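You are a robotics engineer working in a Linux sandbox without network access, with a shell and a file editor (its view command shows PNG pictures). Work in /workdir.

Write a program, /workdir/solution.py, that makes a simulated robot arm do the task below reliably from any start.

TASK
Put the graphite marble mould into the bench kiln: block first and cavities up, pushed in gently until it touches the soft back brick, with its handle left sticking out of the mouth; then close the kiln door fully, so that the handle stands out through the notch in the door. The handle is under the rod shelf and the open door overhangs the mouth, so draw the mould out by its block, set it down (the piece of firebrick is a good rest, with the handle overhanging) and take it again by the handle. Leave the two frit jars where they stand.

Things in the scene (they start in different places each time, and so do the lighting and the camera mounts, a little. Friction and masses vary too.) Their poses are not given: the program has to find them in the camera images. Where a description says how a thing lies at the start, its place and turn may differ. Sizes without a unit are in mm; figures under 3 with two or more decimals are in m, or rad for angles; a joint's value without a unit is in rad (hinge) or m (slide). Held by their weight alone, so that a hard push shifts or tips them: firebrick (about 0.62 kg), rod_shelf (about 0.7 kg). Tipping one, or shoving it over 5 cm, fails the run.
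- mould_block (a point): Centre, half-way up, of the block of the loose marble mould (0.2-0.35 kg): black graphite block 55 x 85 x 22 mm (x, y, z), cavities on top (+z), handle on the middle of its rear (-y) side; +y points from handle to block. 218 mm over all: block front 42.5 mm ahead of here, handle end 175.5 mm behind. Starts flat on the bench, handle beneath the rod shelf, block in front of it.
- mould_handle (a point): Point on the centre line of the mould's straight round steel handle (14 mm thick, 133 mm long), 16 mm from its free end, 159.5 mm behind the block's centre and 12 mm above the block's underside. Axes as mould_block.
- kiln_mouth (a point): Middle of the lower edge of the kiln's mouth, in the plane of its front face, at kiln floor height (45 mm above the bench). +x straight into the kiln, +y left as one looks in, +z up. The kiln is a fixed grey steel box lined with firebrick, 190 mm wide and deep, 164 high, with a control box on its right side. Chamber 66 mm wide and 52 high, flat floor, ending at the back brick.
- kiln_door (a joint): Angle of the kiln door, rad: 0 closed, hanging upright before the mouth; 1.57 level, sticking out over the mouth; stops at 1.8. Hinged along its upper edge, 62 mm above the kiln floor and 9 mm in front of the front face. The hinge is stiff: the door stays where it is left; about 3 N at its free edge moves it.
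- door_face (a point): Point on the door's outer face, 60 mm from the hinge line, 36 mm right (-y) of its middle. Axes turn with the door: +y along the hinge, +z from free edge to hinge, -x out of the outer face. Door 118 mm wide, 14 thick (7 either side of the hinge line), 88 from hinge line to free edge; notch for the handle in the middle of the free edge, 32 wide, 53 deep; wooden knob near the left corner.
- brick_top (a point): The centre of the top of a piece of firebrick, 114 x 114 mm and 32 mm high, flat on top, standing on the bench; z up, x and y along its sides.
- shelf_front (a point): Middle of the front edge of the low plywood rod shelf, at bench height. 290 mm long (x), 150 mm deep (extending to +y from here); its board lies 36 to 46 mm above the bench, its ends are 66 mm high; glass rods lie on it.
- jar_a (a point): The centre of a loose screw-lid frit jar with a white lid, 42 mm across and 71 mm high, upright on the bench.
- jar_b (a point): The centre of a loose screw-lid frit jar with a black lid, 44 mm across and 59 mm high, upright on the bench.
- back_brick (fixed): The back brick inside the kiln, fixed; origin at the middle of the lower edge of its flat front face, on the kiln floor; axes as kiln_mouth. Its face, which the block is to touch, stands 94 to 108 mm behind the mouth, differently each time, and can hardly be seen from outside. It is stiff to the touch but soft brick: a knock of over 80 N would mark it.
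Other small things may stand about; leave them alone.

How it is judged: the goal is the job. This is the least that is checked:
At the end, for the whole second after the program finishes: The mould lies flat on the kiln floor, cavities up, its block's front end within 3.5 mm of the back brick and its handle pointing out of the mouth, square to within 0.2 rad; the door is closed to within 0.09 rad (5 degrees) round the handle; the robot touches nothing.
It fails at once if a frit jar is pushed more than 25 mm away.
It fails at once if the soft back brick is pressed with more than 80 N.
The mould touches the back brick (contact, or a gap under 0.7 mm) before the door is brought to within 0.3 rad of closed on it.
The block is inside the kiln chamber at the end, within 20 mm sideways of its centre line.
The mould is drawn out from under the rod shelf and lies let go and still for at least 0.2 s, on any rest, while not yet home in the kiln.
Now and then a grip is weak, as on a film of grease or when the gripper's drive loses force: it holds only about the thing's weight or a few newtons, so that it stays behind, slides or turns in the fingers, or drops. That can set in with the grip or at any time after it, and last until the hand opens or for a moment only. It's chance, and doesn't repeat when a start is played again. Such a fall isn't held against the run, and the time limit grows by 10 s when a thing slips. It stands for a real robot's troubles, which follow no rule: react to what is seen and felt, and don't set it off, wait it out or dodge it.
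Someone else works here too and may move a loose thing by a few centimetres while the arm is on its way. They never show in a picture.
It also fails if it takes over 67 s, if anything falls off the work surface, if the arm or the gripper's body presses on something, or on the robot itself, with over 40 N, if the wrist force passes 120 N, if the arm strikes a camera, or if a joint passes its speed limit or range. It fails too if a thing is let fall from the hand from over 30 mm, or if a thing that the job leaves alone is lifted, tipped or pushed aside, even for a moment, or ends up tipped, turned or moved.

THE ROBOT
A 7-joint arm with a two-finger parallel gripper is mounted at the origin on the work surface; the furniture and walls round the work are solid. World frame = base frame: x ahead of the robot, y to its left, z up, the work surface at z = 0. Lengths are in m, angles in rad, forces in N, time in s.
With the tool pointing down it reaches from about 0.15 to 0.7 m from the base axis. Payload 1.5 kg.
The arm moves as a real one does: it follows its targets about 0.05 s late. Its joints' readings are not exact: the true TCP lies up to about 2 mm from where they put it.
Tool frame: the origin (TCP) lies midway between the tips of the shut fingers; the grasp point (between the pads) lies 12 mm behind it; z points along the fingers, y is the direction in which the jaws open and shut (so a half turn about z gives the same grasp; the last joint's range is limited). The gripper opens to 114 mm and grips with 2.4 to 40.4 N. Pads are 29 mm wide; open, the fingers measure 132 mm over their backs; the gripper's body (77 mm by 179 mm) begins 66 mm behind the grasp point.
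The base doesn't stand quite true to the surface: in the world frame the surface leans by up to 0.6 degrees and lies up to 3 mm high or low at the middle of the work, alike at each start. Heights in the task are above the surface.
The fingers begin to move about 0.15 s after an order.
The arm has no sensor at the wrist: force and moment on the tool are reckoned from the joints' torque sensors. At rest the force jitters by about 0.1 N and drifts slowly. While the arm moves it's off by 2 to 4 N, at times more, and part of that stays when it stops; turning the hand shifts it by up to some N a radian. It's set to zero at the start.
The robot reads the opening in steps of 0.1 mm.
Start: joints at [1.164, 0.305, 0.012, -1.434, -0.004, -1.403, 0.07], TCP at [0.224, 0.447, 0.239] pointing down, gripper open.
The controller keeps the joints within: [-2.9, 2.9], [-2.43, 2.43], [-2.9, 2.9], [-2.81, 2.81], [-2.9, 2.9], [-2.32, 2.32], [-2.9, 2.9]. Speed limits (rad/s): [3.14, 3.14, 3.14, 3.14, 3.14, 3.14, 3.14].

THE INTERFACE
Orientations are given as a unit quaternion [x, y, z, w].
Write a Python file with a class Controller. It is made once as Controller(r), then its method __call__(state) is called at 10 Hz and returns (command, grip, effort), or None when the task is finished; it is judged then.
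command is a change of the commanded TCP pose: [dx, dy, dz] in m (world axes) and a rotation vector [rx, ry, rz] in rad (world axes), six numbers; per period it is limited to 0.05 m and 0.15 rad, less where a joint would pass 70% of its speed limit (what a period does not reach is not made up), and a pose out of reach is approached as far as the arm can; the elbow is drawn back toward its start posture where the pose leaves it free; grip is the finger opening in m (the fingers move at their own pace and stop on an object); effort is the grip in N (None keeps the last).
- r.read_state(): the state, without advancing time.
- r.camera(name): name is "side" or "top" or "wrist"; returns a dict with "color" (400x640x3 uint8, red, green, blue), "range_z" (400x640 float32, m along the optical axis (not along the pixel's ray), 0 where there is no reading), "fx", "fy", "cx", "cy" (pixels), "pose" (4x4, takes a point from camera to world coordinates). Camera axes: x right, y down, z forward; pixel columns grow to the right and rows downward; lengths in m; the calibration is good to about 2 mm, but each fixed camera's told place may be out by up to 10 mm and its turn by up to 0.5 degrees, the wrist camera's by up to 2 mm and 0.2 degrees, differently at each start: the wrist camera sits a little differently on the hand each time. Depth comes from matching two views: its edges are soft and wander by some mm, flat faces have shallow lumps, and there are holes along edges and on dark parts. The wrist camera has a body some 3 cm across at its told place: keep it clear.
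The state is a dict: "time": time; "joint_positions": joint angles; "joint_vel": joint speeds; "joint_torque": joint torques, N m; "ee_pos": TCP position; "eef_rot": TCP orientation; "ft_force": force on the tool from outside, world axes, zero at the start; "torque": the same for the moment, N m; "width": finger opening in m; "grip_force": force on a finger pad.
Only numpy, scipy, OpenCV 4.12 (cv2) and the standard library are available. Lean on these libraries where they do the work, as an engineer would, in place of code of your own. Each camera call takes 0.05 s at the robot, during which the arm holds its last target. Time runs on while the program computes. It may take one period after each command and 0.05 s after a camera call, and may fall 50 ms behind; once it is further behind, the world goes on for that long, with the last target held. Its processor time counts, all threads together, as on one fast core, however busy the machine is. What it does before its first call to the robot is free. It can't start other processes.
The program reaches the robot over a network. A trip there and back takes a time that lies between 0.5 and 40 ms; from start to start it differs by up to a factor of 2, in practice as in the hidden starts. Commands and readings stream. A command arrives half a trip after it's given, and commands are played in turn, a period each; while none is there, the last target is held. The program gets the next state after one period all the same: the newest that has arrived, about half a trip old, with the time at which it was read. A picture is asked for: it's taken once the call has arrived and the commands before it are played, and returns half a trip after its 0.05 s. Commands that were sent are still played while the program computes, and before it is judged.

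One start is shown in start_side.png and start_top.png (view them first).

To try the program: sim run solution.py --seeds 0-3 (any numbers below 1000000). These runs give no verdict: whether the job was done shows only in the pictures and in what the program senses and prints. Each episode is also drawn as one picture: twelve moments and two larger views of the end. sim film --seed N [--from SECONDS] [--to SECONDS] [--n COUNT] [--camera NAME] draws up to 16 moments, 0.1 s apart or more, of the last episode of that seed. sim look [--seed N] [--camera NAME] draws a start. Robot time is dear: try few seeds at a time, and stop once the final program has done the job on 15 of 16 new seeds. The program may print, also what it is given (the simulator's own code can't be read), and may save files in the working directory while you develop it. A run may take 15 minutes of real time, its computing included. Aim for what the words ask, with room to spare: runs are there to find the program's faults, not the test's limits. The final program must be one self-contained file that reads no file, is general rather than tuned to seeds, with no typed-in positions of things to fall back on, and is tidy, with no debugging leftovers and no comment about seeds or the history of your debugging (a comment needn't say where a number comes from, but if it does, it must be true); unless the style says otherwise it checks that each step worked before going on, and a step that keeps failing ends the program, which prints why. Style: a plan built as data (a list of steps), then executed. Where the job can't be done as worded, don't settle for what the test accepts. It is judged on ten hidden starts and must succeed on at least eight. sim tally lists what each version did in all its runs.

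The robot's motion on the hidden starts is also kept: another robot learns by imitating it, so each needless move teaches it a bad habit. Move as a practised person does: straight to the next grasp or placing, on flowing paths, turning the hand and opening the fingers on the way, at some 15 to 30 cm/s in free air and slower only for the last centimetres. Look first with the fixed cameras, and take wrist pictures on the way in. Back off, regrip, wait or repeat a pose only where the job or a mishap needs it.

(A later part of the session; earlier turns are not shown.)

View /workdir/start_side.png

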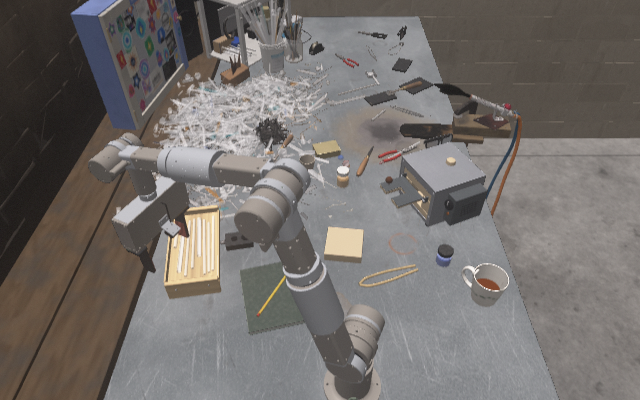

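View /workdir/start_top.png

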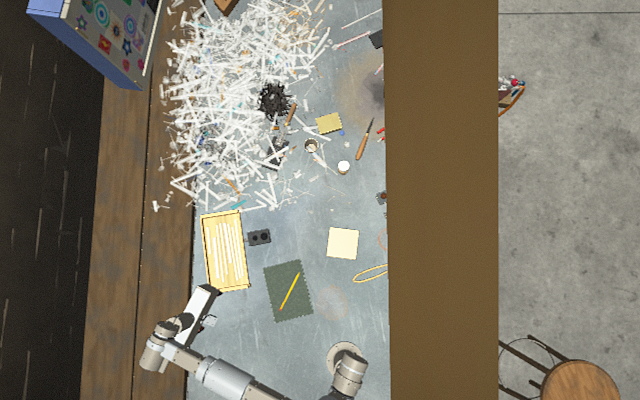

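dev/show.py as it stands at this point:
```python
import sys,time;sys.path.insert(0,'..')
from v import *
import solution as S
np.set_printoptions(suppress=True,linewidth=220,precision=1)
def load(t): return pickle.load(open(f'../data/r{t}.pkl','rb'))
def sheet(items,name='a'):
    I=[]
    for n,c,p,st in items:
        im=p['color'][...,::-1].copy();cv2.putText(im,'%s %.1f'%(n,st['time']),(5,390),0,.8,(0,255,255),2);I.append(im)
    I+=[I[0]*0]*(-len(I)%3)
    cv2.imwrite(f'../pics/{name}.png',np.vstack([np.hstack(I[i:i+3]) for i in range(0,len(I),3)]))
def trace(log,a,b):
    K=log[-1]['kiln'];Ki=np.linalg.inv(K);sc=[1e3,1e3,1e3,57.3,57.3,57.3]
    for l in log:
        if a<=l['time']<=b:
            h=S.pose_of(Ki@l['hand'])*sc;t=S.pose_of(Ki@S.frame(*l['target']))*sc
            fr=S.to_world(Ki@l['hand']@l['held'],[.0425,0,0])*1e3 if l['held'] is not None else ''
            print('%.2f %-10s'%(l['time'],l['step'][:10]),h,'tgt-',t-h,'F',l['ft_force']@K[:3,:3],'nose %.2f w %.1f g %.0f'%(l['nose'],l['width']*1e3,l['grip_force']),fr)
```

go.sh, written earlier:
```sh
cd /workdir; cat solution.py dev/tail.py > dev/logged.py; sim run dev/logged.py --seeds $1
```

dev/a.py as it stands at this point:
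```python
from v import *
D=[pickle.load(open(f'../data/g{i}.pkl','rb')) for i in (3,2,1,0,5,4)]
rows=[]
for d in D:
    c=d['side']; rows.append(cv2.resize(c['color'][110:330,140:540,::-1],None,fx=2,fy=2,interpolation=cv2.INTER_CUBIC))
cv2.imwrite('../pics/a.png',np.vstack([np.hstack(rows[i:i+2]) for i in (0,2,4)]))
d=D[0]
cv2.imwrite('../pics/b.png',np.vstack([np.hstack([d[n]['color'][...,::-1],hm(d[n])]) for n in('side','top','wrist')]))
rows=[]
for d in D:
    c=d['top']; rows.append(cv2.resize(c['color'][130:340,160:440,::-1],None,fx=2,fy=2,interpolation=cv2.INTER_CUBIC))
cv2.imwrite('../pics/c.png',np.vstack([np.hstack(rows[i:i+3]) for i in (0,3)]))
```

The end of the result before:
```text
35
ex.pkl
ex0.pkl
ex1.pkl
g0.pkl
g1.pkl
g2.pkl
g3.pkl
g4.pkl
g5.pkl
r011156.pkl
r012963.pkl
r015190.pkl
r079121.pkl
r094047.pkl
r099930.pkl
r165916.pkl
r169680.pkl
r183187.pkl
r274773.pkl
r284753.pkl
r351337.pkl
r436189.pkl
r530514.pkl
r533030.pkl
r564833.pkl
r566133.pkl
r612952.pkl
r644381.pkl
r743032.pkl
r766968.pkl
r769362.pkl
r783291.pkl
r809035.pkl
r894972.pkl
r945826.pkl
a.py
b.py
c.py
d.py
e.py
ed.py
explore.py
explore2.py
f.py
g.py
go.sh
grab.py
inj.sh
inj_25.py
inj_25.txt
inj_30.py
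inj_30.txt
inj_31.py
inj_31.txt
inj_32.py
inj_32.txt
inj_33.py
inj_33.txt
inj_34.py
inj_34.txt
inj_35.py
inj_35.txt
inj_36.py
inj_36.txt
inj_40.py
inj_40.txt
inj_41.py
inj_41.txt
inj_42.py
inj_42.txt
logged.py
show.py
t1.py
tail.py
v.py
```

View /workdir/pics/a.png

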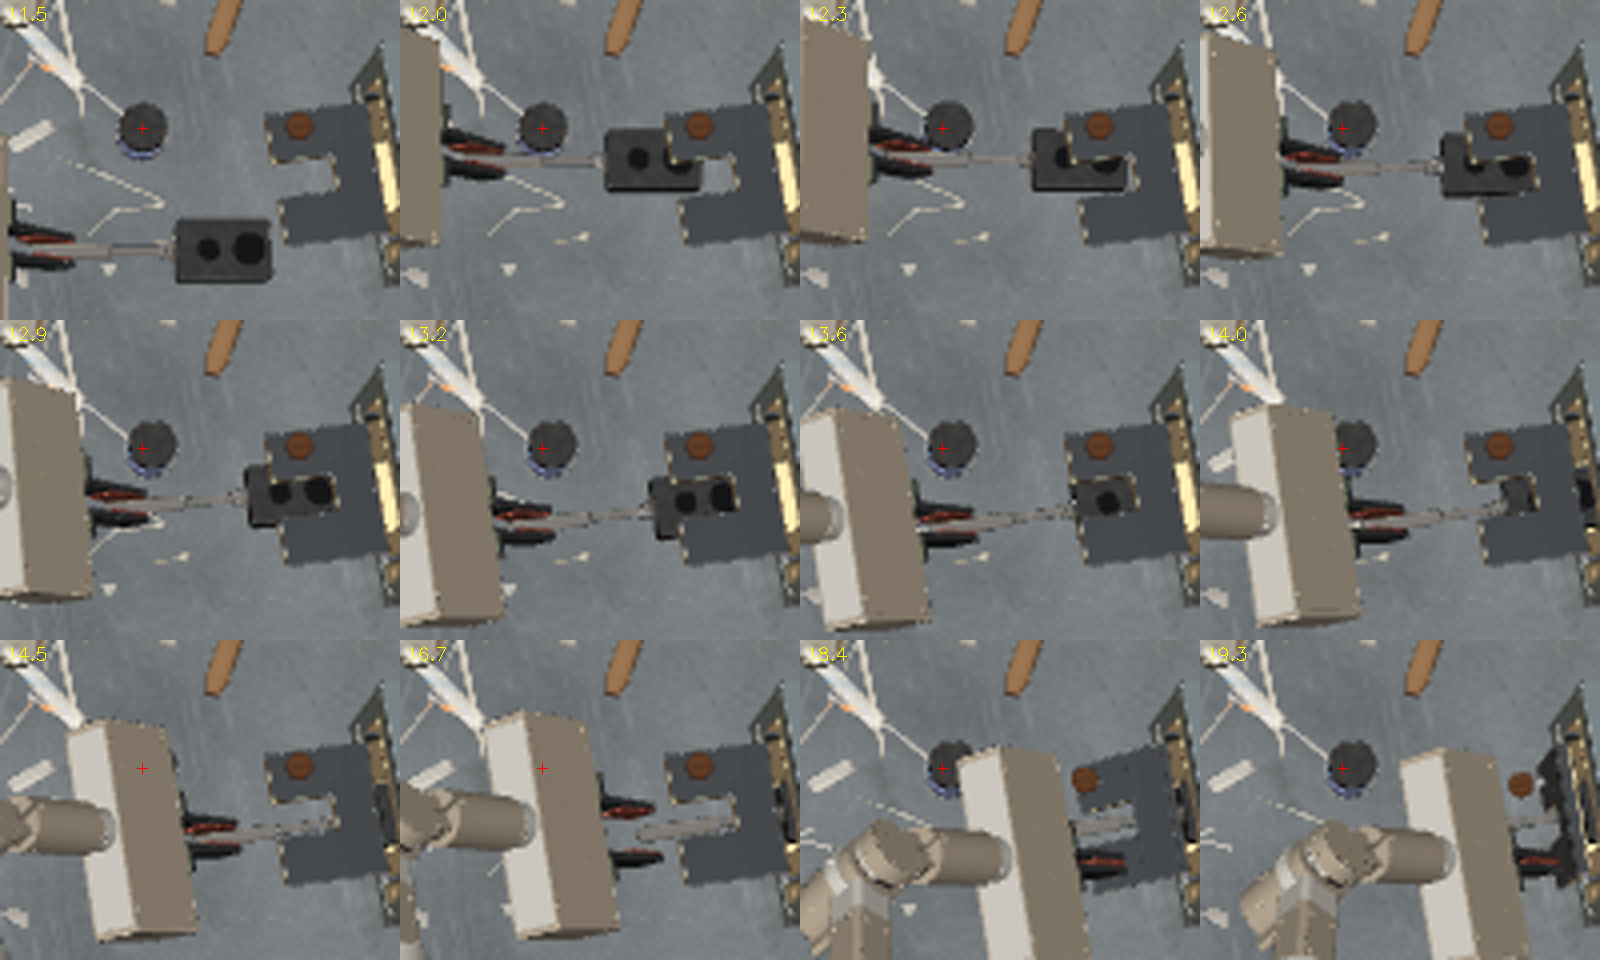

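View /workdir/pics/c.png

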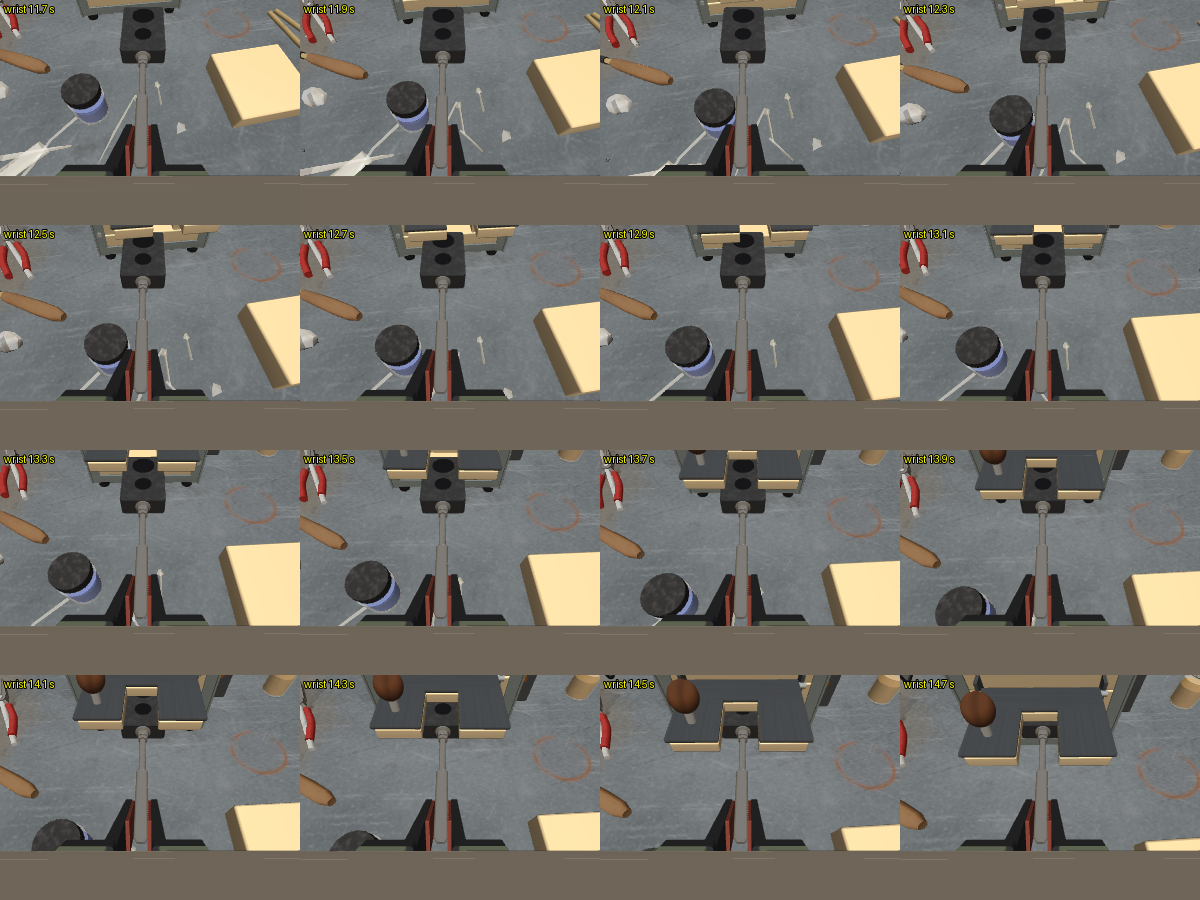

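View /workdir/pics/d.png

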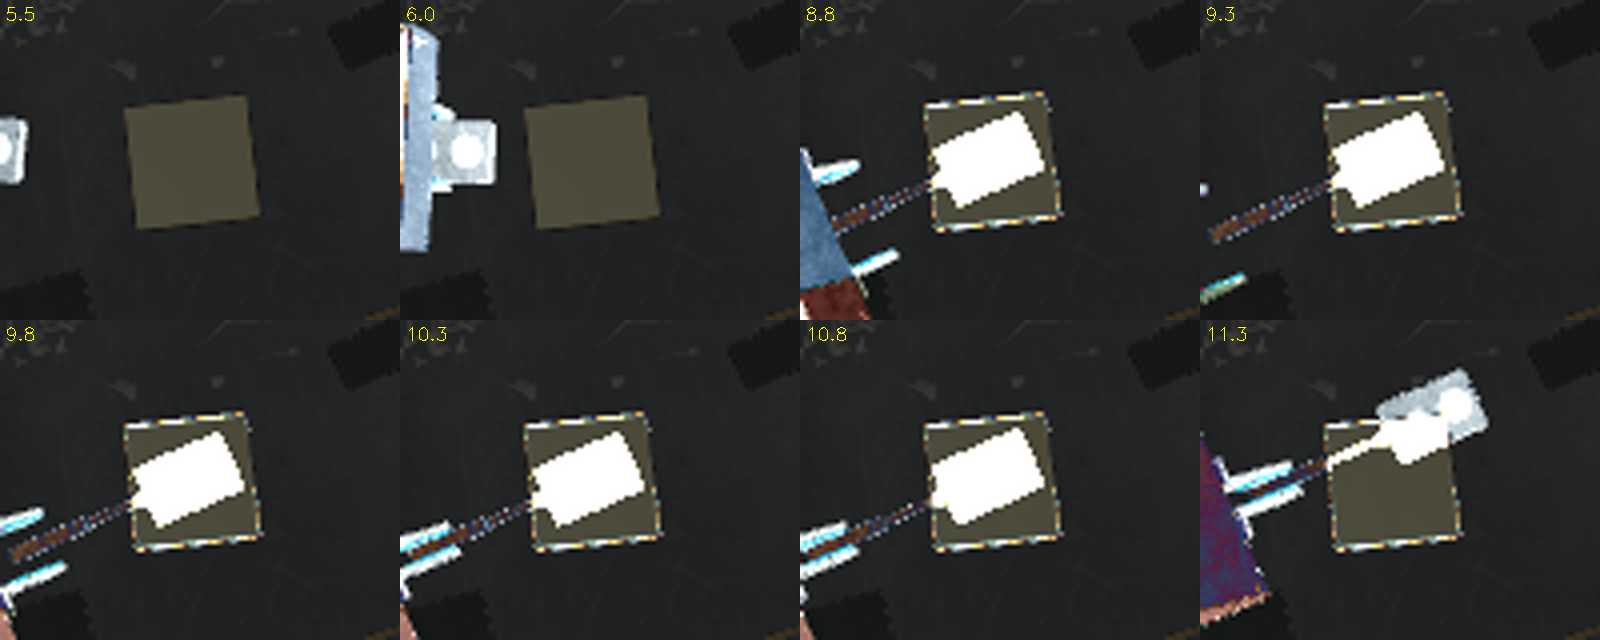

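```bash
cd /workdir && bash dev/go.sh 112,115 2>&1 | cut -c1-160; cat dev/v.py; cat dev/grab.py; cat dev/ed.py
```

```text
seed 112: ran (21.43 s, 0.11 s of it while the program computed)
  peaks (forces smoothed over 0.04 s; joint_speed as a share of its limit): {'wrist_N': 10.17, 'joint_speed': 0.39}
  printed:
    Done: block 94 mm into the kiln, door at 0.02 rad.
    427066
      0.0 survey          front [-467.4  -75.7    0. ] ypr [ 6.3 -0.   0. ] door 0.000
      4.5 take_block      front [-452.1  -85.3    1.3] ypr [ 3.2  0.3 -0.2] door 0.000
      5.5 draw_out        front [-336.6  -80.5   52.7] ypr [3.4 9.9 0.3] door 0.000
      7.5 rest_on_brick   front [-142.7 -212.6   36.4] ypr [ 0.1 -0.1  0.2] door 0.000
     10.2 take_handle     front [-140.  -212.2   34.7] ypr [-0.2  0.3 -0. ] door 0.000
     10.7 lift            front [-143.5 -214.    56.5] ypr [-0.  -0.6  0.1] door 0.000
     12.3 carry_to_mouth  front [-40.6  22.5  49.6] ypr [-8.7  0.1  0.1] door 0.000
     13.8 slide_in        front [14.2 -0.1 55.9] ypr [-0.  -0.3 -0.1] door 0.000
     16.1 push_home       front [95.9  2.3 43.1] ypr [ 0.  -0.2  0.2] door 0.000
     16.5 withdraw        front [93.9  2.6 42.6] ypr [-0.1 -0.5  0.2] door 1.631
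     20.1 close_door      front [93.9  2.6 42.6] ypr [-0.1 -0.5  0.2] door 0.022
seed 115: ran (20.53 s, 0.08 s of it while the program computed)
  peaks (forces smoothed over 0.04 s; joint_speed as a share of its limit): {'wrist_N': 12.6, 'joint_speed': 0.43}
  printed:
    Done: block 95 mm into the kiln, door at 0.02 rad.
    878074
      0.0 survey          front [-453.2   18.9    0. ] ypr [-43.6  -0.    0. ] door 0.000
      4.7 take_block      front [-452.    36.9   -1.8] ypr [-28.8  -0.   -0.4] door 0.000
      5.8 draw_out        front [-342.8  -26.8   49.3] ypr [-28.9  10.    0.8] door 0.000
      7.6 rest_on_brick   front [-209.3  -71.5   33.2] ypr [-0.   0.   0.3] door 0.000
     10.3 take_handle     front [-205.5  -70.4   33.2] ypr [-0.4  0.4  0.4] door 0.000
     10.8 lift            front [-206.2  -69.6   55.2] ypr [ 0.1 -0.4  0.1] door 0.000
     12.0 carry_to_mouth  front [-53.1   5.1  56. ] ypr [-1.3 -0.2  0.3] door 0.000
     13.1 slide_in        front [17.8  1.1 57.3] ypr [ 0.2 -0.  -0.2] door 0.000
     15.2 push_home       front [94.9  2.5 43.4] ypr [-0.1 -0.2 -0.1] door 0.000
     15.6 withdraw        front [94.9  6.7 42.7] ypr [ 0.9 -0.5 -0.2] door 1.718
     19.2 close_door      front [94.9  6.7 42.7] ypr [ 0.9 -0.5 -0.2] door 0.019
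seed 112 drawn, picture: /workdir/pics/film_54_112.png
seed 115 drawn, picture: /workdir/pics/film_54_115.png
2 run
import pickle,numpy as np,cv2
def cloud(c):
    z=c['range_z'];v,u=np.mgrid[:400,:640]
    P=np.stack([(u-c['cx'])/c['fx']*z,(v-c['cy'])/c['fy']*z,z],-1)
    return P@c['pose'][:3,:3].T+c['pose'][:3,3]
def hm(c,lo=-.01,hi=.2):
    P=cloud(c);h=np.clip((P[...,2]-lo)/(hi-lo),0,1)
    im=cv2.applyColorMap((h*255).astype(np.uint8),cv2.COLORMAP_TURBO);im[c['range_z']==0]=0
    return im
import numpy as np, pickle, os, time
class Controller:
    def __init__(s, r):
        s.r=r
    def __call__(s, st):
        d={n:s.r.camera(n) for n in ("side","top","wrist")}
        d['state']=st
        i=0
        while os.path.exists(f'/workdir/data/g{i}.pkl'): i+=1
        pickle.dump(d,open(f'/workdir/data/g{i}.pkl','wb'))
        print(i,st)
        for n in ("side","top","wrist"): print(n,{k:v for k,v in d[n].items() if k not in('color','range_z')})
        return None
def edit(pairs,f='/workdir/solution.py'):
    s=open(f).read()
    for a,b in pairs:
        assert s.count(a)==1,(s.count(a),a)
        s=s.replace(a,b)
    open(f,'w').write(s)
```

```bash
cd /workdir/dev && cat > k.py <<'E'
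from show import *
import glob
D=[]
for f in sorted(glob.glob('../data/r*.pkl')):
    log,pics=pickle.load(open(f,'rb'))
    ks=[l['kiln'] for l in log if l.get('kiln') is not None]
    if not ks or np.allclose(ks[0],ks[-1]): continue
    P={n:p for _,n,p,_ in pics[:3]}
    if any(np.allclose(P['top']['pose'],d[1]['pose']) for d in D): continue
    D.append((f[-10:-4],P['top'],P['side'],ks[-1]))
pickle.dump(D,open('../data/kilns.pkl','wb'))
T=[]
for tag,top,side,K in D:
    t0=time.process_time();k=S.find_layout(S.View(top),S.View(side))[3];dt=time.process_time()-t0
    e=np.linalg.inv(K)@k
    print(tag,S.pose_of(e)[[0,1,3]]*[1e3,1e3,57.3],'hand y %.0f'%(1e3*S.to_world(e,[-.25,0,0])[1]),'kiln',S.pose_of(K)[[0,1,3]]*[1e3,1e3,57.3],'%.2f'%dt)
    im=np.zeros((300,400,3),np.uint8)
    for c in (side,top):
        p=S.to_local(K,S.levelled_cloud(S.View(c))[0]);p=p[np.argsort(p[:,2])]
        u=((p[:,0]+.38)/.0016).astype(int);v=((.24-p[:,1])/.0016).astype(int);ok=(u>=0)&(u<399)&(v>=0)&(v<299)&(p[:,2]>.012)
        col=cv2.applyColorMap((np.clip(p[ok,2]/.2,0,1)*255).astype(np.uint8)[:,None],cv2.COLORMAP_TURBO)[:,0]
        for a in (0,1):
            for b in (0,1): im[v[ok]+a,u[ok]+b]=col
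    cv2.line(im,(0,150),(400,150),(255,255,255));cv2.line(im,(237,0),(237,300),(255,255,255));cv2.putText(im,tag,(5,290),0,.6,(0,255,255),1);T.append(im)
T+=[T[0]*0]*(-len(T)%5)
cv2.imwrite('../pics/a.png',np.vstack([np.hstack(T[i:i+5]) for i in range(0,len(T),5)]))
E
python3 k.py
```

View /workdir/pics/a.png

```text
011156 [ 9.6 -1.6  0.4] hand y -3 kiln [ 584.4 -194.7  -69.8] 0.53
012963 [ 1.6  1.7 -2.5] hand y 13 kiln [637.  -82.  -73.7] 0.50
015190 [ 2.2  9.1 -0.5] hand y 11 kiln [ 632.7 -113.9  -72.4] 0.54
079121 [ 2.   3.7 -0.8] hand y 7 kiln [643.  -72.6 -82.4] 0.48
094047 [ 2.4  9.7 -2.2] hand y 19 kiln [ 654.4 -113.   -67.2] 0.43
099930 [ 5.2  0.1 -2.2] hand y 10 kiln [ 611.1 -147.   -67.1] 0.51
165916 [ 0.5 -4.6  0.7] hand y -8 kiln [ 577.3 -110.3  -70.1] 0.56
169680 [ 2.7  3.1 -2.2] hand y 12 kiln [ 652.3 -124.4  -81. ] 0.51
183187 [-8.5  7.6  0. ] hand y 8 kiln [627.5 -65.3 -76.3] 0.50
274773 [ 1.4  2.  -1.3] hand y 8 kiln [ 610.3 -138.   -61.2] 0.51
284753 [ 4.7 -1.2  1.8] hand y -9 kiln [ 586.4 -124.8  -67.8] 0.45
351337 [13.5 -1.9 -1.5] hand y 5 kiln [ 623.9 -122.   -67.9] 0.48
427066 [15.9 15.8 -8.3] hand y 52 kiln [ 645.1 -193.4  -82.3] 0.56
436189 [11.1  8.  -1.2] hand y 13 kiln [ 580.3 -159.2  -71.6] 0.54
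530514 [-5.7 12.6 -2.3] hand y 22 kiln [624.2 -86.7 -80.9] 0.51
533030 [ 9.4  3.  -1.8] hand y 11 kiln [ 611.  -163.2  -64.1] 0.53
564833 [ 8.3 -5.4  2.3] hand y -15 kiln [ 623.7 -159.6  -61.4] 0.56
566133 [ 1.5  1.8 -1.1] hand y 7 kiln [ 616.5 -171.4  -71.7] 0.57
612952 [ 0.7  8.4 -0.4] hand y 10 kiln [ 624.8 -148.8  -75.9] 0.53
644381 [ 7.5 -0.8 -1.3] hand y 5 kiln [ 577.9 -199.1  -68.1] 0.56
743032 [ 0.6  6.8 -2.2] hand y 17 kiln [ 642.5 -125.6  -77.5] 0.51
766968 [-0.9  6.2  1.5] hand y -1 kiln [643.9 -79.4 -81.2] 0.48
769362 [ 1.4 -3.8 -1.1] hand y 1 kiln [ 613.2 -152.3  -68.3] 0.51
783291 [ 9.7 -1.3 -0.6] hand y 1 kiln [ 618.5 -192.   -82.5] 0.56
809035 [14.2 11.5 -5. ] hand y 33 kiln [ 599.5 -113.9  -71.3] 0.57
878074 [ 1.8  0.8 -1.6] hand y 8 kiln [ 645.9 -127.5  -64.4] 0.52
894972 [ 4.7 -4.6 -1.3] hand y 1 kiln [ 648.4 -137.5  -81.8] 0.56
945826 [ 3.9 -1.7 -1.6] hand y 5 kiln [ 621.5 -133.   -74.6] 0.56
```

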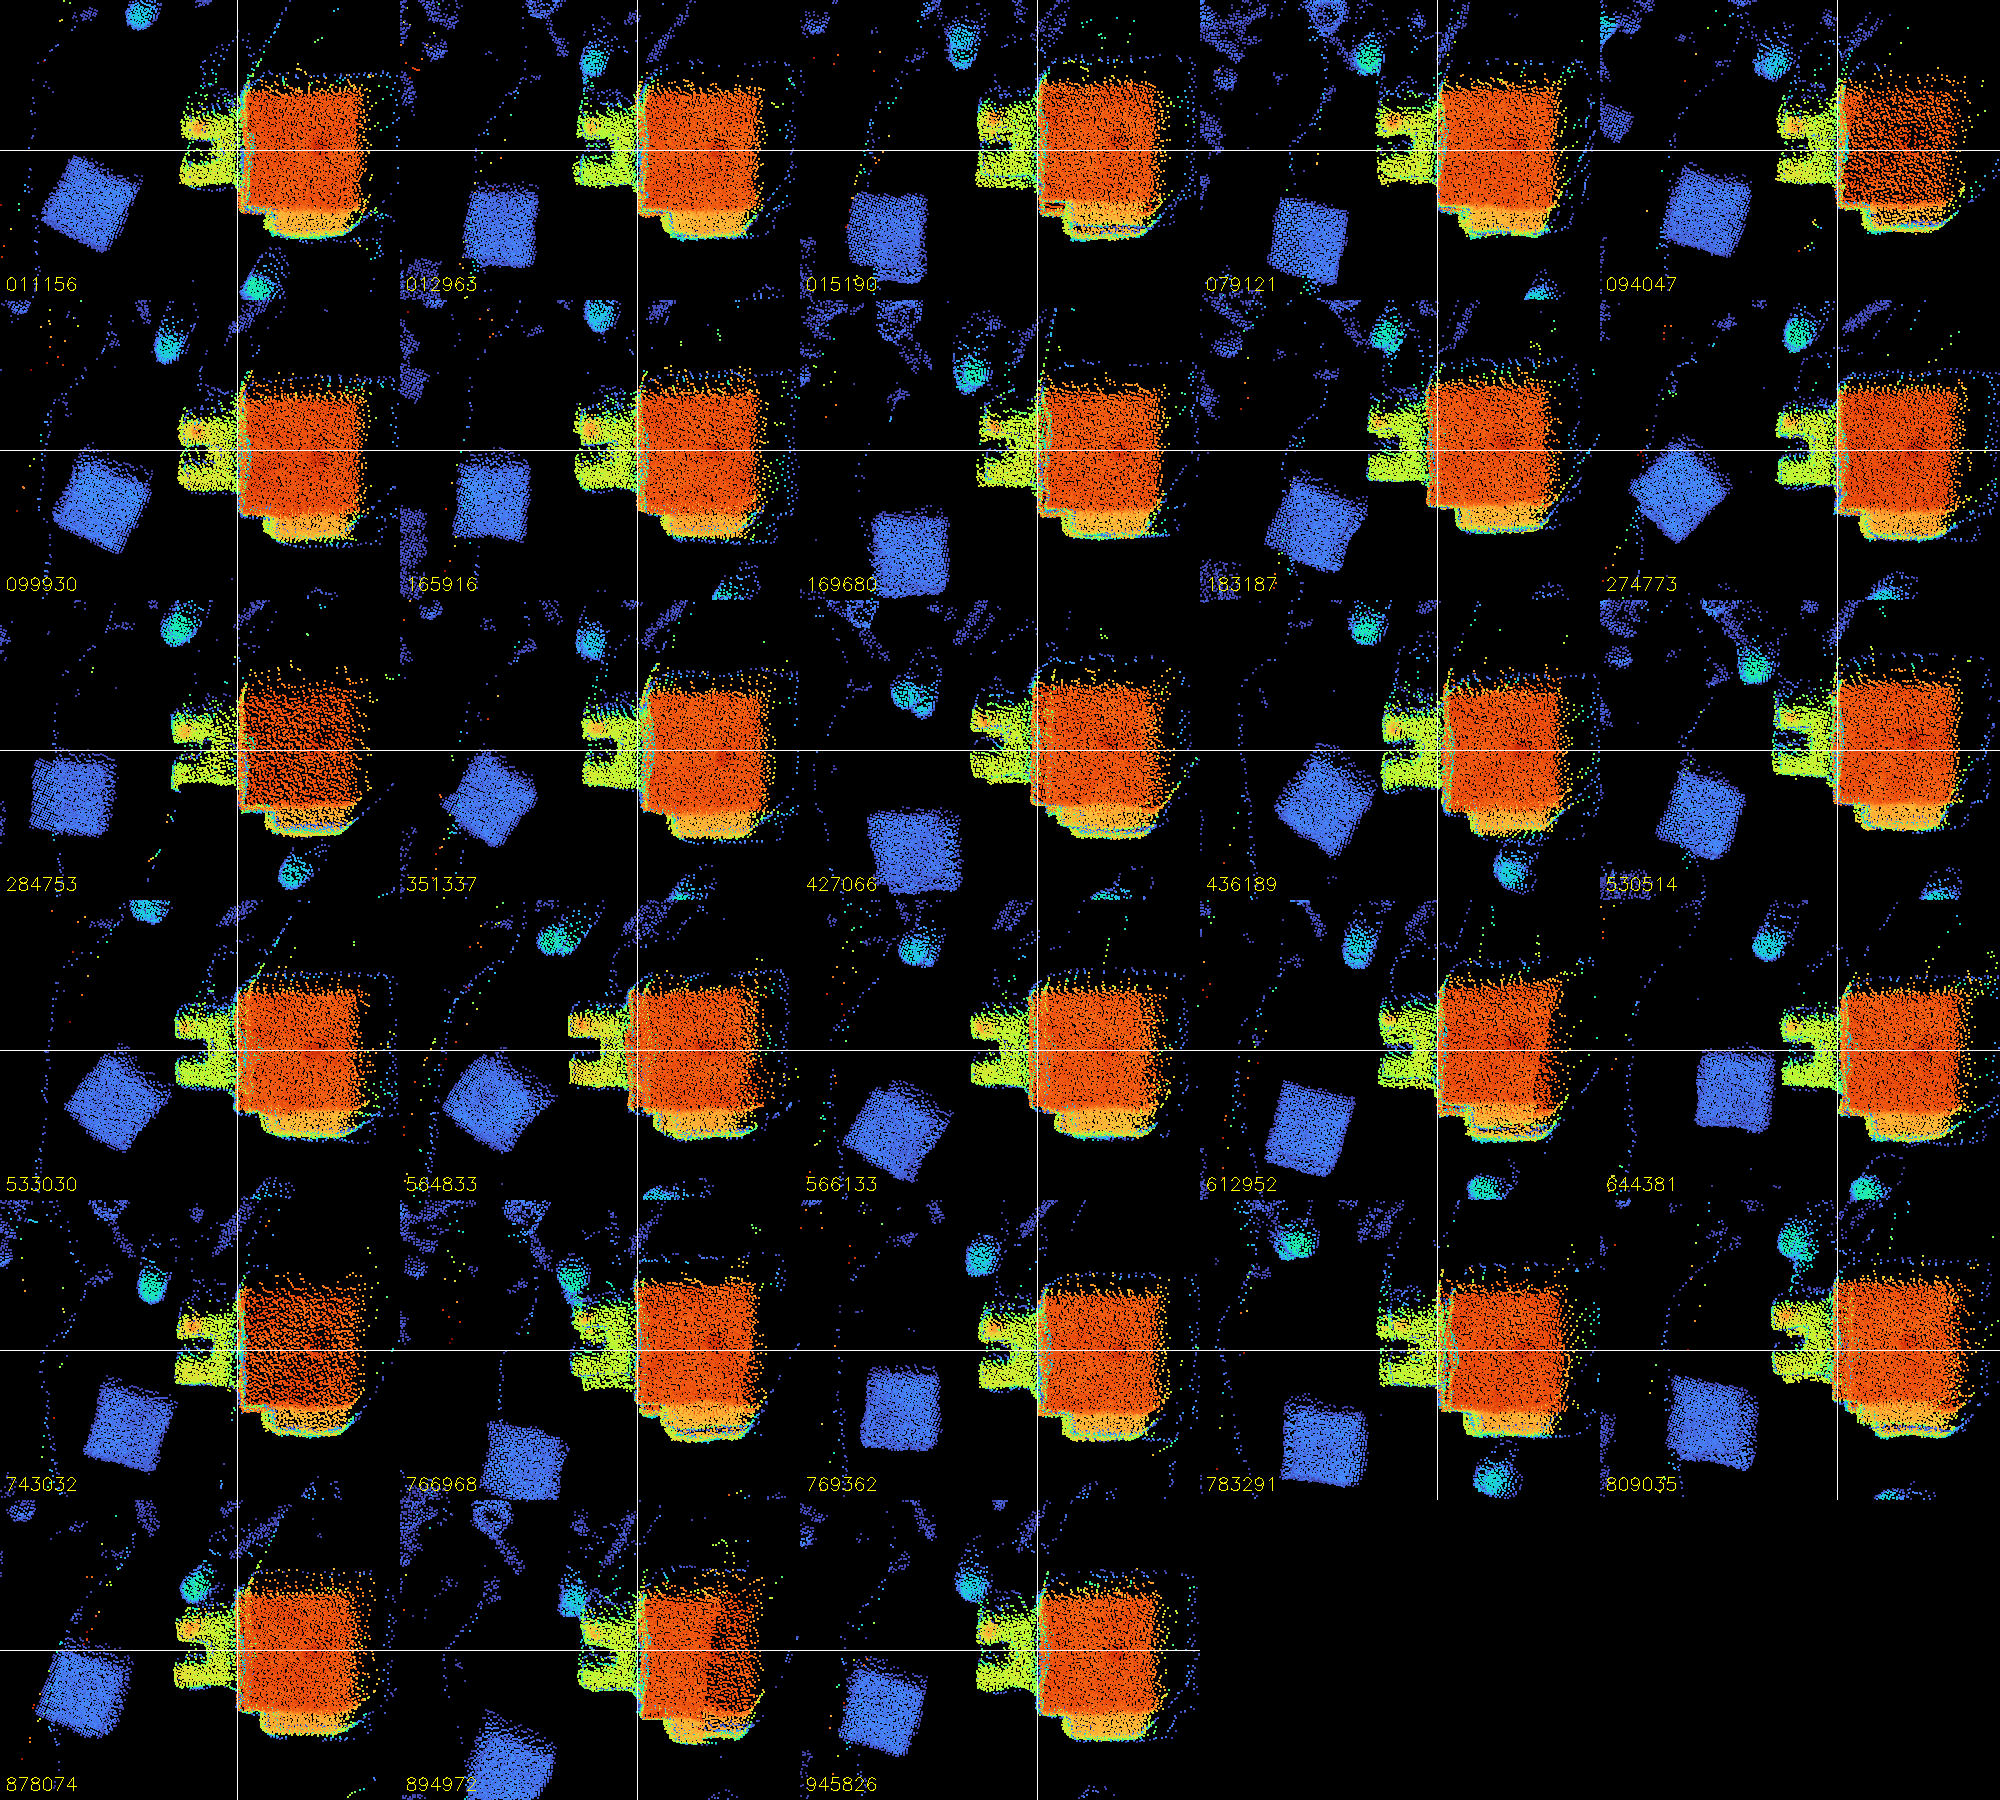

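```bash
cd /workdir/dev && cat > k2.py <<'E'
from show import *
from scipy.stats import siegelslopes,theilslopes
D=pickle.load(open('../data/kilns.pkl','rb'))
C=[]
for tag,top,side,K in D:
    C.append((tag,S.levelled_cloud(S.View(top))[0],S.levelled_cloud(S.View(side))[0],S.find_layout(S.View(top),S.View(side))[3],K))
pickle.dump(C,open('../data/kc.pkl','wb'))
T=[]
for tag,t,s,k,K in [c for c in C if c[0] in('427066','809035','564833','894972')]:
  for p in (t,s):
    p=S.to_local(K,p);p=p[S.in_box(p,[-.03,-.13,.008],[.03,.13,.18])]
    im=np.zeros((300,400,3),np.uint8)
    col=cv2.applyColorMap((np.clip(p[:,0]/.04+.5,0,1)*255).astype(np.uint8)[:,None],cv2.COLORMAP_TURBO)[:,0]
    for q,c in zip(p,col): cv2.circle(im,(int(200-q[1]*1500),int(290-q[2]*1500)),2,c.tolist(),-1)
    T.append(im)
cv2.imwrite('../pics/a.png',np.vstack([np.hstack(T[i:i+4]) for i in range(0,len(T),4)]))
print(D[0][1]['pose'][:3,3],D[0][2]['pose'][:3,3])
E
python3 k2.py
```

View /workdir/pics/a.png

```text
[0.4 0.1 1.4] [-0.5  0.1  1.1]
```

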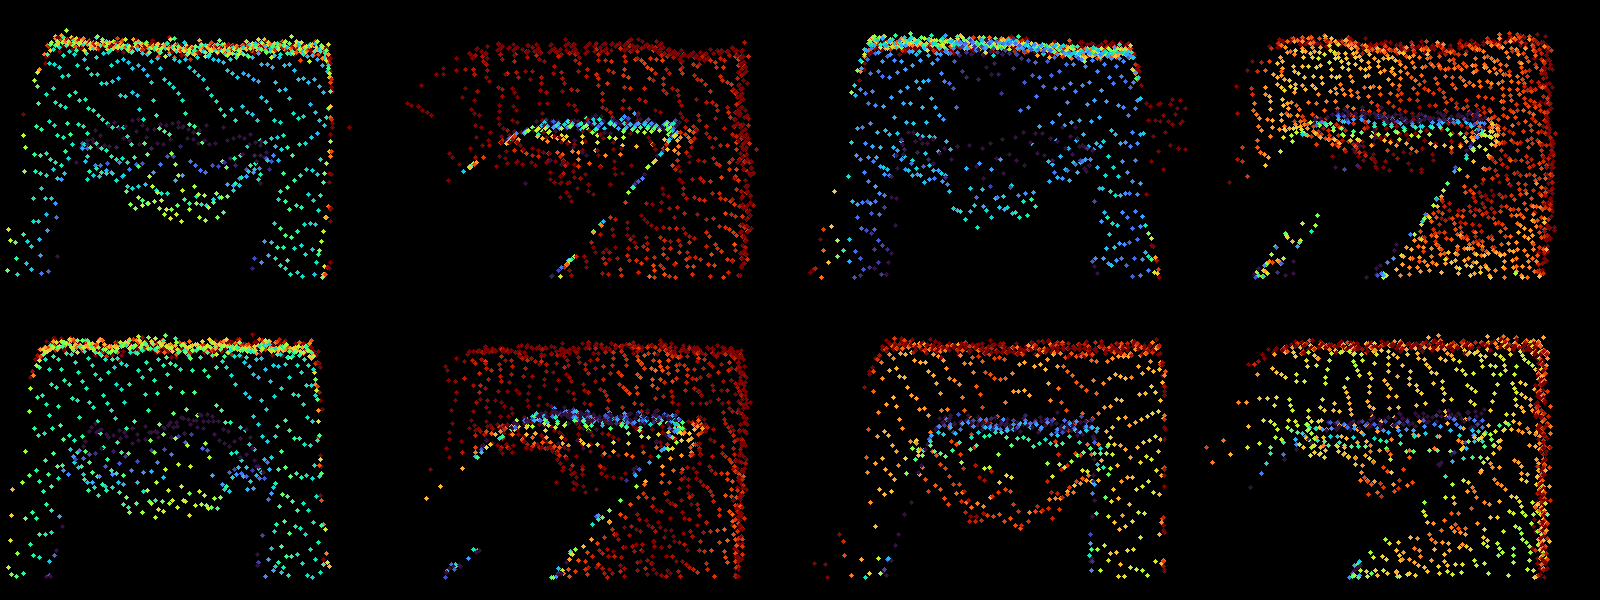

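```bash
cd /workdir/dev && cat > k3.py <<'E'
from show import *
from scipy.stats import theilslopes
C=pickle.load(open('../data/kc.pkl','rb'))
def rect(p,k,step=.06):
    lid=abs(p[:,2]-S.KILN_HEIGHT)<.008;tell=lid|(p[:,2]<.14)
    b=S.find_rectangle(p[tell],lid[tell],(.19,.19),np.arange(0,np.pi/2,step),'k')
    return min([b@S.frame(yaw=t*np.pi/2)@S.frame(-.099) for t in range(4)],key=lambda f:np.linalg.norm(f[:3,3]-k[:3,3]))
def face(p,k,z0=.122,z1=.155,w=.08):
    for reach in (.035,.015):
        q=S.to_local(k,p);q=q[S.in_box(q,[-reach,-w,z0],[reach,w,z1])]
        sl,ic=theilslopes(q[:,0],q[:,1],method='joint')[:2]
        k=k@S.frame(ic-.004)@S.frame(.095)@S.frame(yaw=-np.arctan(sl))@S.frame(-.095)
    return k
def centre(p,k):
    q=S.to_local(k,p);q=q[S.in_box(q,[.02,-.13,.157],[.17,.13,.175])]
    return k@S.frame(0,np.percentile(q[:,1],[3,97]).mean())
def rep(name,fn):
    E=[]
    for tag,t,s,k,K in C:
        try: e=np.linalg.inv(K)@fn(t,s,k)
        except Exception as x: print(tag,x);continue
        E.append(np.r_[S.pose_of(e)[[0,1,3]]*[1e3,1e3,57.3],1e3*S.to_world(e,[-.25,0,0])[1]])
    E=np.array(E);print('%-22s'%name,'mean',E.mean(0),'sd',E.std(0),'min',E.min(0),'max',E.max(0))
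def avg(a,b):
    return a@S.frame(*(S.pose_of(np.linalg.inv(a)@b)/2))
rep('now',lambda t,s,k:k)
rep('top rect',lambda t,s,k:rect(t,k))
rep('top rect fine',lambda t,s,k:rect(t,k,.02))
rep('side rect',lambda t,s,k:rect(s,k))
rep('top face',lambda t,s,k:face(t,k))
rep('side face',lambda t,s,k:face(s,k))
rep('top rect face',lambda t,s,k:face(t,rect(t,k)))
rep('top face centre',lambda t,s,k:centre(t,face(t,k)))
rep('side face centre',lambda t,s,k:centre(s,face(s,k)))
rep('avg face',lambda t,s,k:avg(face(t,k),face(s,k)))
rep('avg face centre',lambda t,s,k:avg(centre(t,face(t,k)),centre(s,face(s,k))))
rep('avg rect',lambda t,s,k:avg(rect(t,k),rect(s,k)))
E
python3 k3.py
```

```bash
cd /workdir/dev && python3 -c "
from show import *
log,pics=load('878074');trace(log,6.3,8.3)
b=[l['brick'] for l in log if l['brick'] is not None]
last=None
for l in log:
    if l['brick'] is not None and (last is None or not np.allclose(last,l['brick'])):
        last=l['brick'];print(l['time'],l['step'],S.pose_of(last)*[1e3,1e3,1e3,57.3,57.3,57.3])
log,pics=load('809035');trace(log,9.8,11.4)
"; cd ..; sim tally | tail -3
```

```text
now                    mean [ 4.3  3.  -1.3  8.6] sd [ 5.5  5.6  2.  12.7] min [ -8.5  -5.4  -8.3 -15.4] max [15.9 15.8  2.3 51.8]
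094047 the k is not in view
284753 the k is not in view
743032 the k is not in view
top rect               mean [-3.5  0.2 -0.3  1.7] sd [ 9.8  9.2  1.6 15. ] min [-24.8 -15.   -4.2 -24.1] max [14.6 15.7  2.3 28.8]
094047 the k is not in view
284753 the k is not in view
743032 the k is not in view
top rect fine          mean [-3.3  0.3 -0.3  1.8] sd [ 9.5  8.   1.3 11.3] min [-24.7 -13.1  -2.7 -17.1] max [14.7 15.7  2.3 22.4]
side rect              mean [ 5.3  0.4 -1.   4.8] sd [ 6.3  5.1  1.7 10.2] min [ -8.1  -7.8  -4.8 -17.8] max [19.4 12.   2.8 22.3]
/workdir/dev/k3.py:11: SmallSampleWarning: One or more sample arguments is too small; all returned values will be NaN. See documentation for sample size requirements.
  sl,ic=theilslopes(q[:,0],q[:,1],method='joint')[:2]
numpy/linalg/_linalg.py:2431: RuntimeWarning: invalid value encountered in det
  r = _umath_linalg.det(a, signature=signature)
Traceback (most recent call last):
  File "/workdir/dev/k3.py", line 30, in <module>
    rep('top face',lambda t,s,k:face(t,k))
    ~~~^^^^^^^^^^^^^^^^^^^^^^^^^^^^^^^^^^^
  File "/workdir/dev/k3.py", line 22, in rep
    E.append(np.r_[S.pose_of(e)[[0,1,3]]*[1e3,1e3,57.3],1e3*S.to_world(e,[-.25,0,0])[1]])
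                   ~~~~~~~~~^^^
  File "/workdir/dev/../solution.py", line 87, in pose_of
    return np.r_[f[:3, 3], Rotation.from_matrix(f[:3, :3]).as_euler("ZYX") * [1, -1, 1]]
                           ~~~~~~~~~~~~~~~~~~~~^^^^^^^^^^^
  File "scipy/spatial/transform/_rotation.pyx", line 1159, in scipy.spatial.transform._rotation.Rotation.from_matrix
numpy.linalg.LinAlgError: SVD did not converge
```

```text
6.37 rest_on_br [-318.3  -32.5   61.4  -10.2    5.6   -0.6] tgt- [ 16.3 -11.7   1.2   6.3  -1.8  -0.1] F [-0.1  3.3 -3.3] nose 0.00 w 54.9 g 40 [-262.5  -43.3   51.8]
6.47 rest_on_br [-303.3  -41.6   62.8   -6.3    4.7   -0.7] tgt- [12.3 -9.3 -1.2  4.4 -1.8 -0. ] F [-0.   3.6 -1.4] nose 0.00 w 54.9 g 40 [-247.   -48.6   52.3]
6.57 rest_on_br [-294.3  -48.7   62.8   -3.4    3.7   -0.9] tgt- [10.7 -5.9 -3.3  1.6 -1.5  0.2] F [-0.4  3.4 -1.6] nose 0.00 w 54.9 g 40 [-237.9  -53.    51.5]
6.73 rest_on_br [-282.6  -54.6   61.4   -2.6    2.8   -0.8] tgt- [ 6.5 -3.6 -3.9  0.9 -1.4  0.2] F [-0.3  3.8 -1.4] nose 0.00 w 54.9 g 40 [-226.4  -58.1   49.2]
6.83 rest_on_br [-283.8  -53.7   58.7   -1.4    1.8   -0.4] tgt- [14.9 -8.  -3.1 -0.1 -1.  -0.2] F [-3.2  3.8 -2.6] nose 0.00 w 54.9 g 40 [-227.8  -55.9   45.5]
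6.93 rest_on_br [-273.4  -58.9   56.7   -1.6    1.3   -0.5] tgt- [ 8.5 -4.8 -3.8  0.1 -0.9 -0. ] F [-0.4  2.1 -2.1] nose 0.00 w 54.9 g 40 [-217.5  -61.3   43. ]
7.03 rest_on_br [-264.8  -62.7   55.    -1.7    0.8   -0.4] tgt- [ 0.1 -1.2 -5.5  0.3 -0.4 -0.1] F [-0.   2.9 -1. ] nose 0.00 w 54.9 g 40 [-209.   -65.1   40.9]
7.13 rest_on_br [-263.3  -63.9   53.5   -1.7    0.5   -0.3] tgt- [-1.1 -0.1 -7.3  0.2 -0.1 -0.2] F [ 0.2  2.  -1.4] nose 0.00 w 54.9 g 40 [-207.6  -66.3   39. ]
7.23 rest_on_br [-264.4  -63.4   50.5   -1.6    0.4   -0.2] tgt- [ 0.2 -0.7 -6.6  0.1 -0.1 -0.2] F [ 0.8  3.  -1.4] nose 0.00 w 54.9 g 40 [-208.7  -65.7   35.9]
7.33 rest_on_br [-265.   -62.8   46.7   -1.5    0.4   -0.2] tgt- [ 0.8 -1.3 -2.9  0.  -0.  -0.3] F [-0.4  3.  -2.4] nose 0.00 w 54.9 g 40 
7.43 rest_on_br [-264.9  -62.7   44.4   -1.4    0.4   -0.2] tgt- [ 0.8 -1.4 -0.6 -0.  -0.  -0.3] F [-0.1  3.4 -0.5] nose 0.00 w 54.9 g 40 
7.53 rest_on_br [-264.7  -62.8   44.3   -1.4    0.4   -0.3] tgt- [ 0.5 -1.3 -0.4 -0.1 -0.  -0.2] F [0.7 4.1 2.5] nose 0.00 w 56.1 g 0 
7.63 take_handl [-264.6  -64.6   44.4   -1.5    0.3   -0.6] tgt- [0.5 0.5 2.4 0.  0.  0.1] F [-1.   2.7  4.9] nose 0.00 w 65.3 g 2 
7.73 take_handl [-264.5  -68.5   44.8   -1.5    0.2   -1.2] tgt- [ 0.3  4.4 10.8  0.   0.1  0.7] F [-2.7 -3.7 11. ] nose 0.00 w 74.7 g 6 
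7.83 take_handl [-264.4  -67.6   46.    -1.6    0.2   -1.1] tgt- [-0.2  3.5 22.1  0.2  0.3  0.6] F [-1.9  4.1 -1.3] nose 0.00 w 76.6 g 0 
7.93 take_handl [-264.2  -66.6   55.8   -1.6    0.2   -0.9] tgt- [-3.9  2.6 19.6  0.2  1.   0.5] F [ 2.1  2.6 -0.2] nose 0.00 w 76.8 g 0 
8.03 take_handl [-264.1  -64.8   68.4   -1.7    0.8   -0.6] tgt- [-11.2   1.1  10.1   0.3   2.2   0.2] F [ 2.5  2.  -0.2] nose 0.00 w 76.9 g 0 
8.13 take_handl [-269.2  -64.3   75.9   -1.8    1.9   -0.6] tgt- [-18.1   0.9   2.4   0.3   3.8   0.2] F [0.7 2.3 0.7] nose 0.00 w 76.9 g 0 
8.23 take_handl [-277.3  -61.7   78.9   -1.9    4.1   -0.3] tgt- [-26.1  -1.2  -1.1   0.4   5.4  -0.1] F [2.  4.9 0.2] nose 0.00 w 76.9 g 0 
0.0 take_block [482.7  68.4  32.   13.8  -0.    0. ]
5.8 rest_on_brick [477.2  69.6  30.5   5.9   0.    0. ]
6.5667 rest_on_brick [478.6  70.6  28.8   6.3   0.   -0. ]
9.2333 take_handle [480.9  69.2  32.1   5.8  -0.   -0. ]
9.81 take_handl [-356.  -111.1   42.    -5.6   40.1    0.1] tgt- [-1.1 -0.3  0.6  0.4  0.  -0.1] F [ 1.8 -0.3  0.5] nose 0.00 w 40.4 g 0 
9.91 take_handl [-355.8 -111.    42.2   -5.6   40.1    0.2] tgt- [-1.4 -0.4  0.5  0.4 -0.  -0.2] F [ 1.8 -0.6  0.6] nose 0.00 w 38.2 g 0 
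10.01 take_handl [-356.  -111.    42.2   -5.6   40.1    0.2] tgt- [-1.1 -0.3  0.4  0.4 -0.  -0.2] F [ 0.6  0.2 -0.1] nose 0.00 w 28.7 g 0 
10.11 take_handl [-356.3 -111.    42.3   -5.5   40.1    0.2] tgt- [-0.8 -0.3  0.3  0.3 -0.  -0.2] F [ 1.2 -0.3 -0.5] nose 0.00 w 17.5 g 0 
10.21 lift       [-356.5 -110.8   42.4   -5.    40.1   -0.1] tgt- [-0.6 -0.5  3.3 -0.2 -0.   0.1] F [1.7 0.1 1. ] nose 0.00 w 13.4 g 40 [-158.8 -128.4   31.7]
10.31 lift       [-356.6 -111.1   42.4   -4.9   40.1   -0.2] tgt- [-0.5 -0.3 10.1 -0.3 -0.   0.2] F [1.9 0.3 0.5] nose 0.00 w 13.4 g 40 [-158.9 -128.5   31.8]
10.41 recover    [-356.2 -113.1   45.2   -4.7   40.4   -0.6] tgt- [-0.9  1.8  7.3 -0.5 -0.3  0.6] F [ 1.5  0.8 -0.7] nose 0.00 w 13.8 g 8 [-158.5 -130.7   35.4]
10.51 recover    [-356.1 -112.8   50.3   -5.1   40.4   -0.3] tgt- [-1.   1.5  2.2 -0.2 -0.3  0.3] F [ 2.2 -1.2  0.2] nose 0.00 w 13.7 g 7 [-158.4 -131.    40.5]
10.61 recover    [-356.1 -112.6   50.6   -5.2   40.3   -0.2] tgt- [-3.5  1.4  0.9 -0.  -0.2  0.2] F [ 1.7 -1.2 -0.9] nose 0.00 w 13.7 g 7 [-159.5 -132.3   31.5]
10.77 recover    [-356.9 -111.9   51.5   -5.3   40.2   -0.1] tgt- [-5.2  1.  -1.1  0.1 -0.1  0.1] F [ 3.2 -0.2 -0.5] nose 0.00 w 13.7 g 7 [-160.3 -131.7   32.3]
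10.87 recover    [-359.4 -110.8   52.1   -5.8   40.1    0.4] tgt- [-2.7 -0.1 -1.7  0.6  0.  -0.4] F [ 1.5 -1.1  0.2] nose 0.00 w 13.7 g 7 
10.97 recover    [-361.2 -110.1   52.2   -6.2   40.     0.8] tgt- [-0.9 -0.8 -1.8  1.   0.1 -0.8] F [ 2.  -0.3  0.8] nose 0.00 w 13.7 g 7 
11.07 recover    [-361.7 -110.1   51.8   -6.    40.     0.7] tgt- [-0.5 -0.8 -1.4  0.8  0.1 -0.7] F [ 2.3 -0.6  1.5] nose 0.00 w 15.5 g 0 
11.17 recover    [-362.2 -110.4   51.1   -5.8   40.     0.4] tgt- [-1.4 -0.4  1.1  0.6  0.1 -0.4] F [2.4 0.1 0.3] nose 0.00 w 25.0 g 0 
11.27 recover    [-362.6 -110.6   51.3   -5.6   40.1    0.3] tgt- [-5.3  0.2  6.   0.4  0.  -0.3] F [ 2.2 -0.3  0.4] nose 0.00 w 36.1 g 0 
11.37 recover    [-364.8 -110.9   53.4   -5.5   40.2    0.1] tgt- [-10.2   1.1  12.3   0.3  -0.1  -0.1] F [ 2.4 -1.3  1.2] nose 0.00 w 46.8 g 0 
version 17, dev/inj_42.py: 1 runs, on seeds 42; peak wrist force 12 N, highest fall 0 mm, largest shift of a thing to be left alone 0 mm
version 18, solution.py as it stands: 16 runs, on seeds 100-115; peak wrist force 16 N, highest fall 9 mm, largest shift of a thing to be left alone 9 mm
version 19, dev/logged.py: 6 runs, on seeds 100,105,111-112,114-115; peak wrist force 17 N, highest fall 0 mm, largest shift of a thing to be left alone 9 mm
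```

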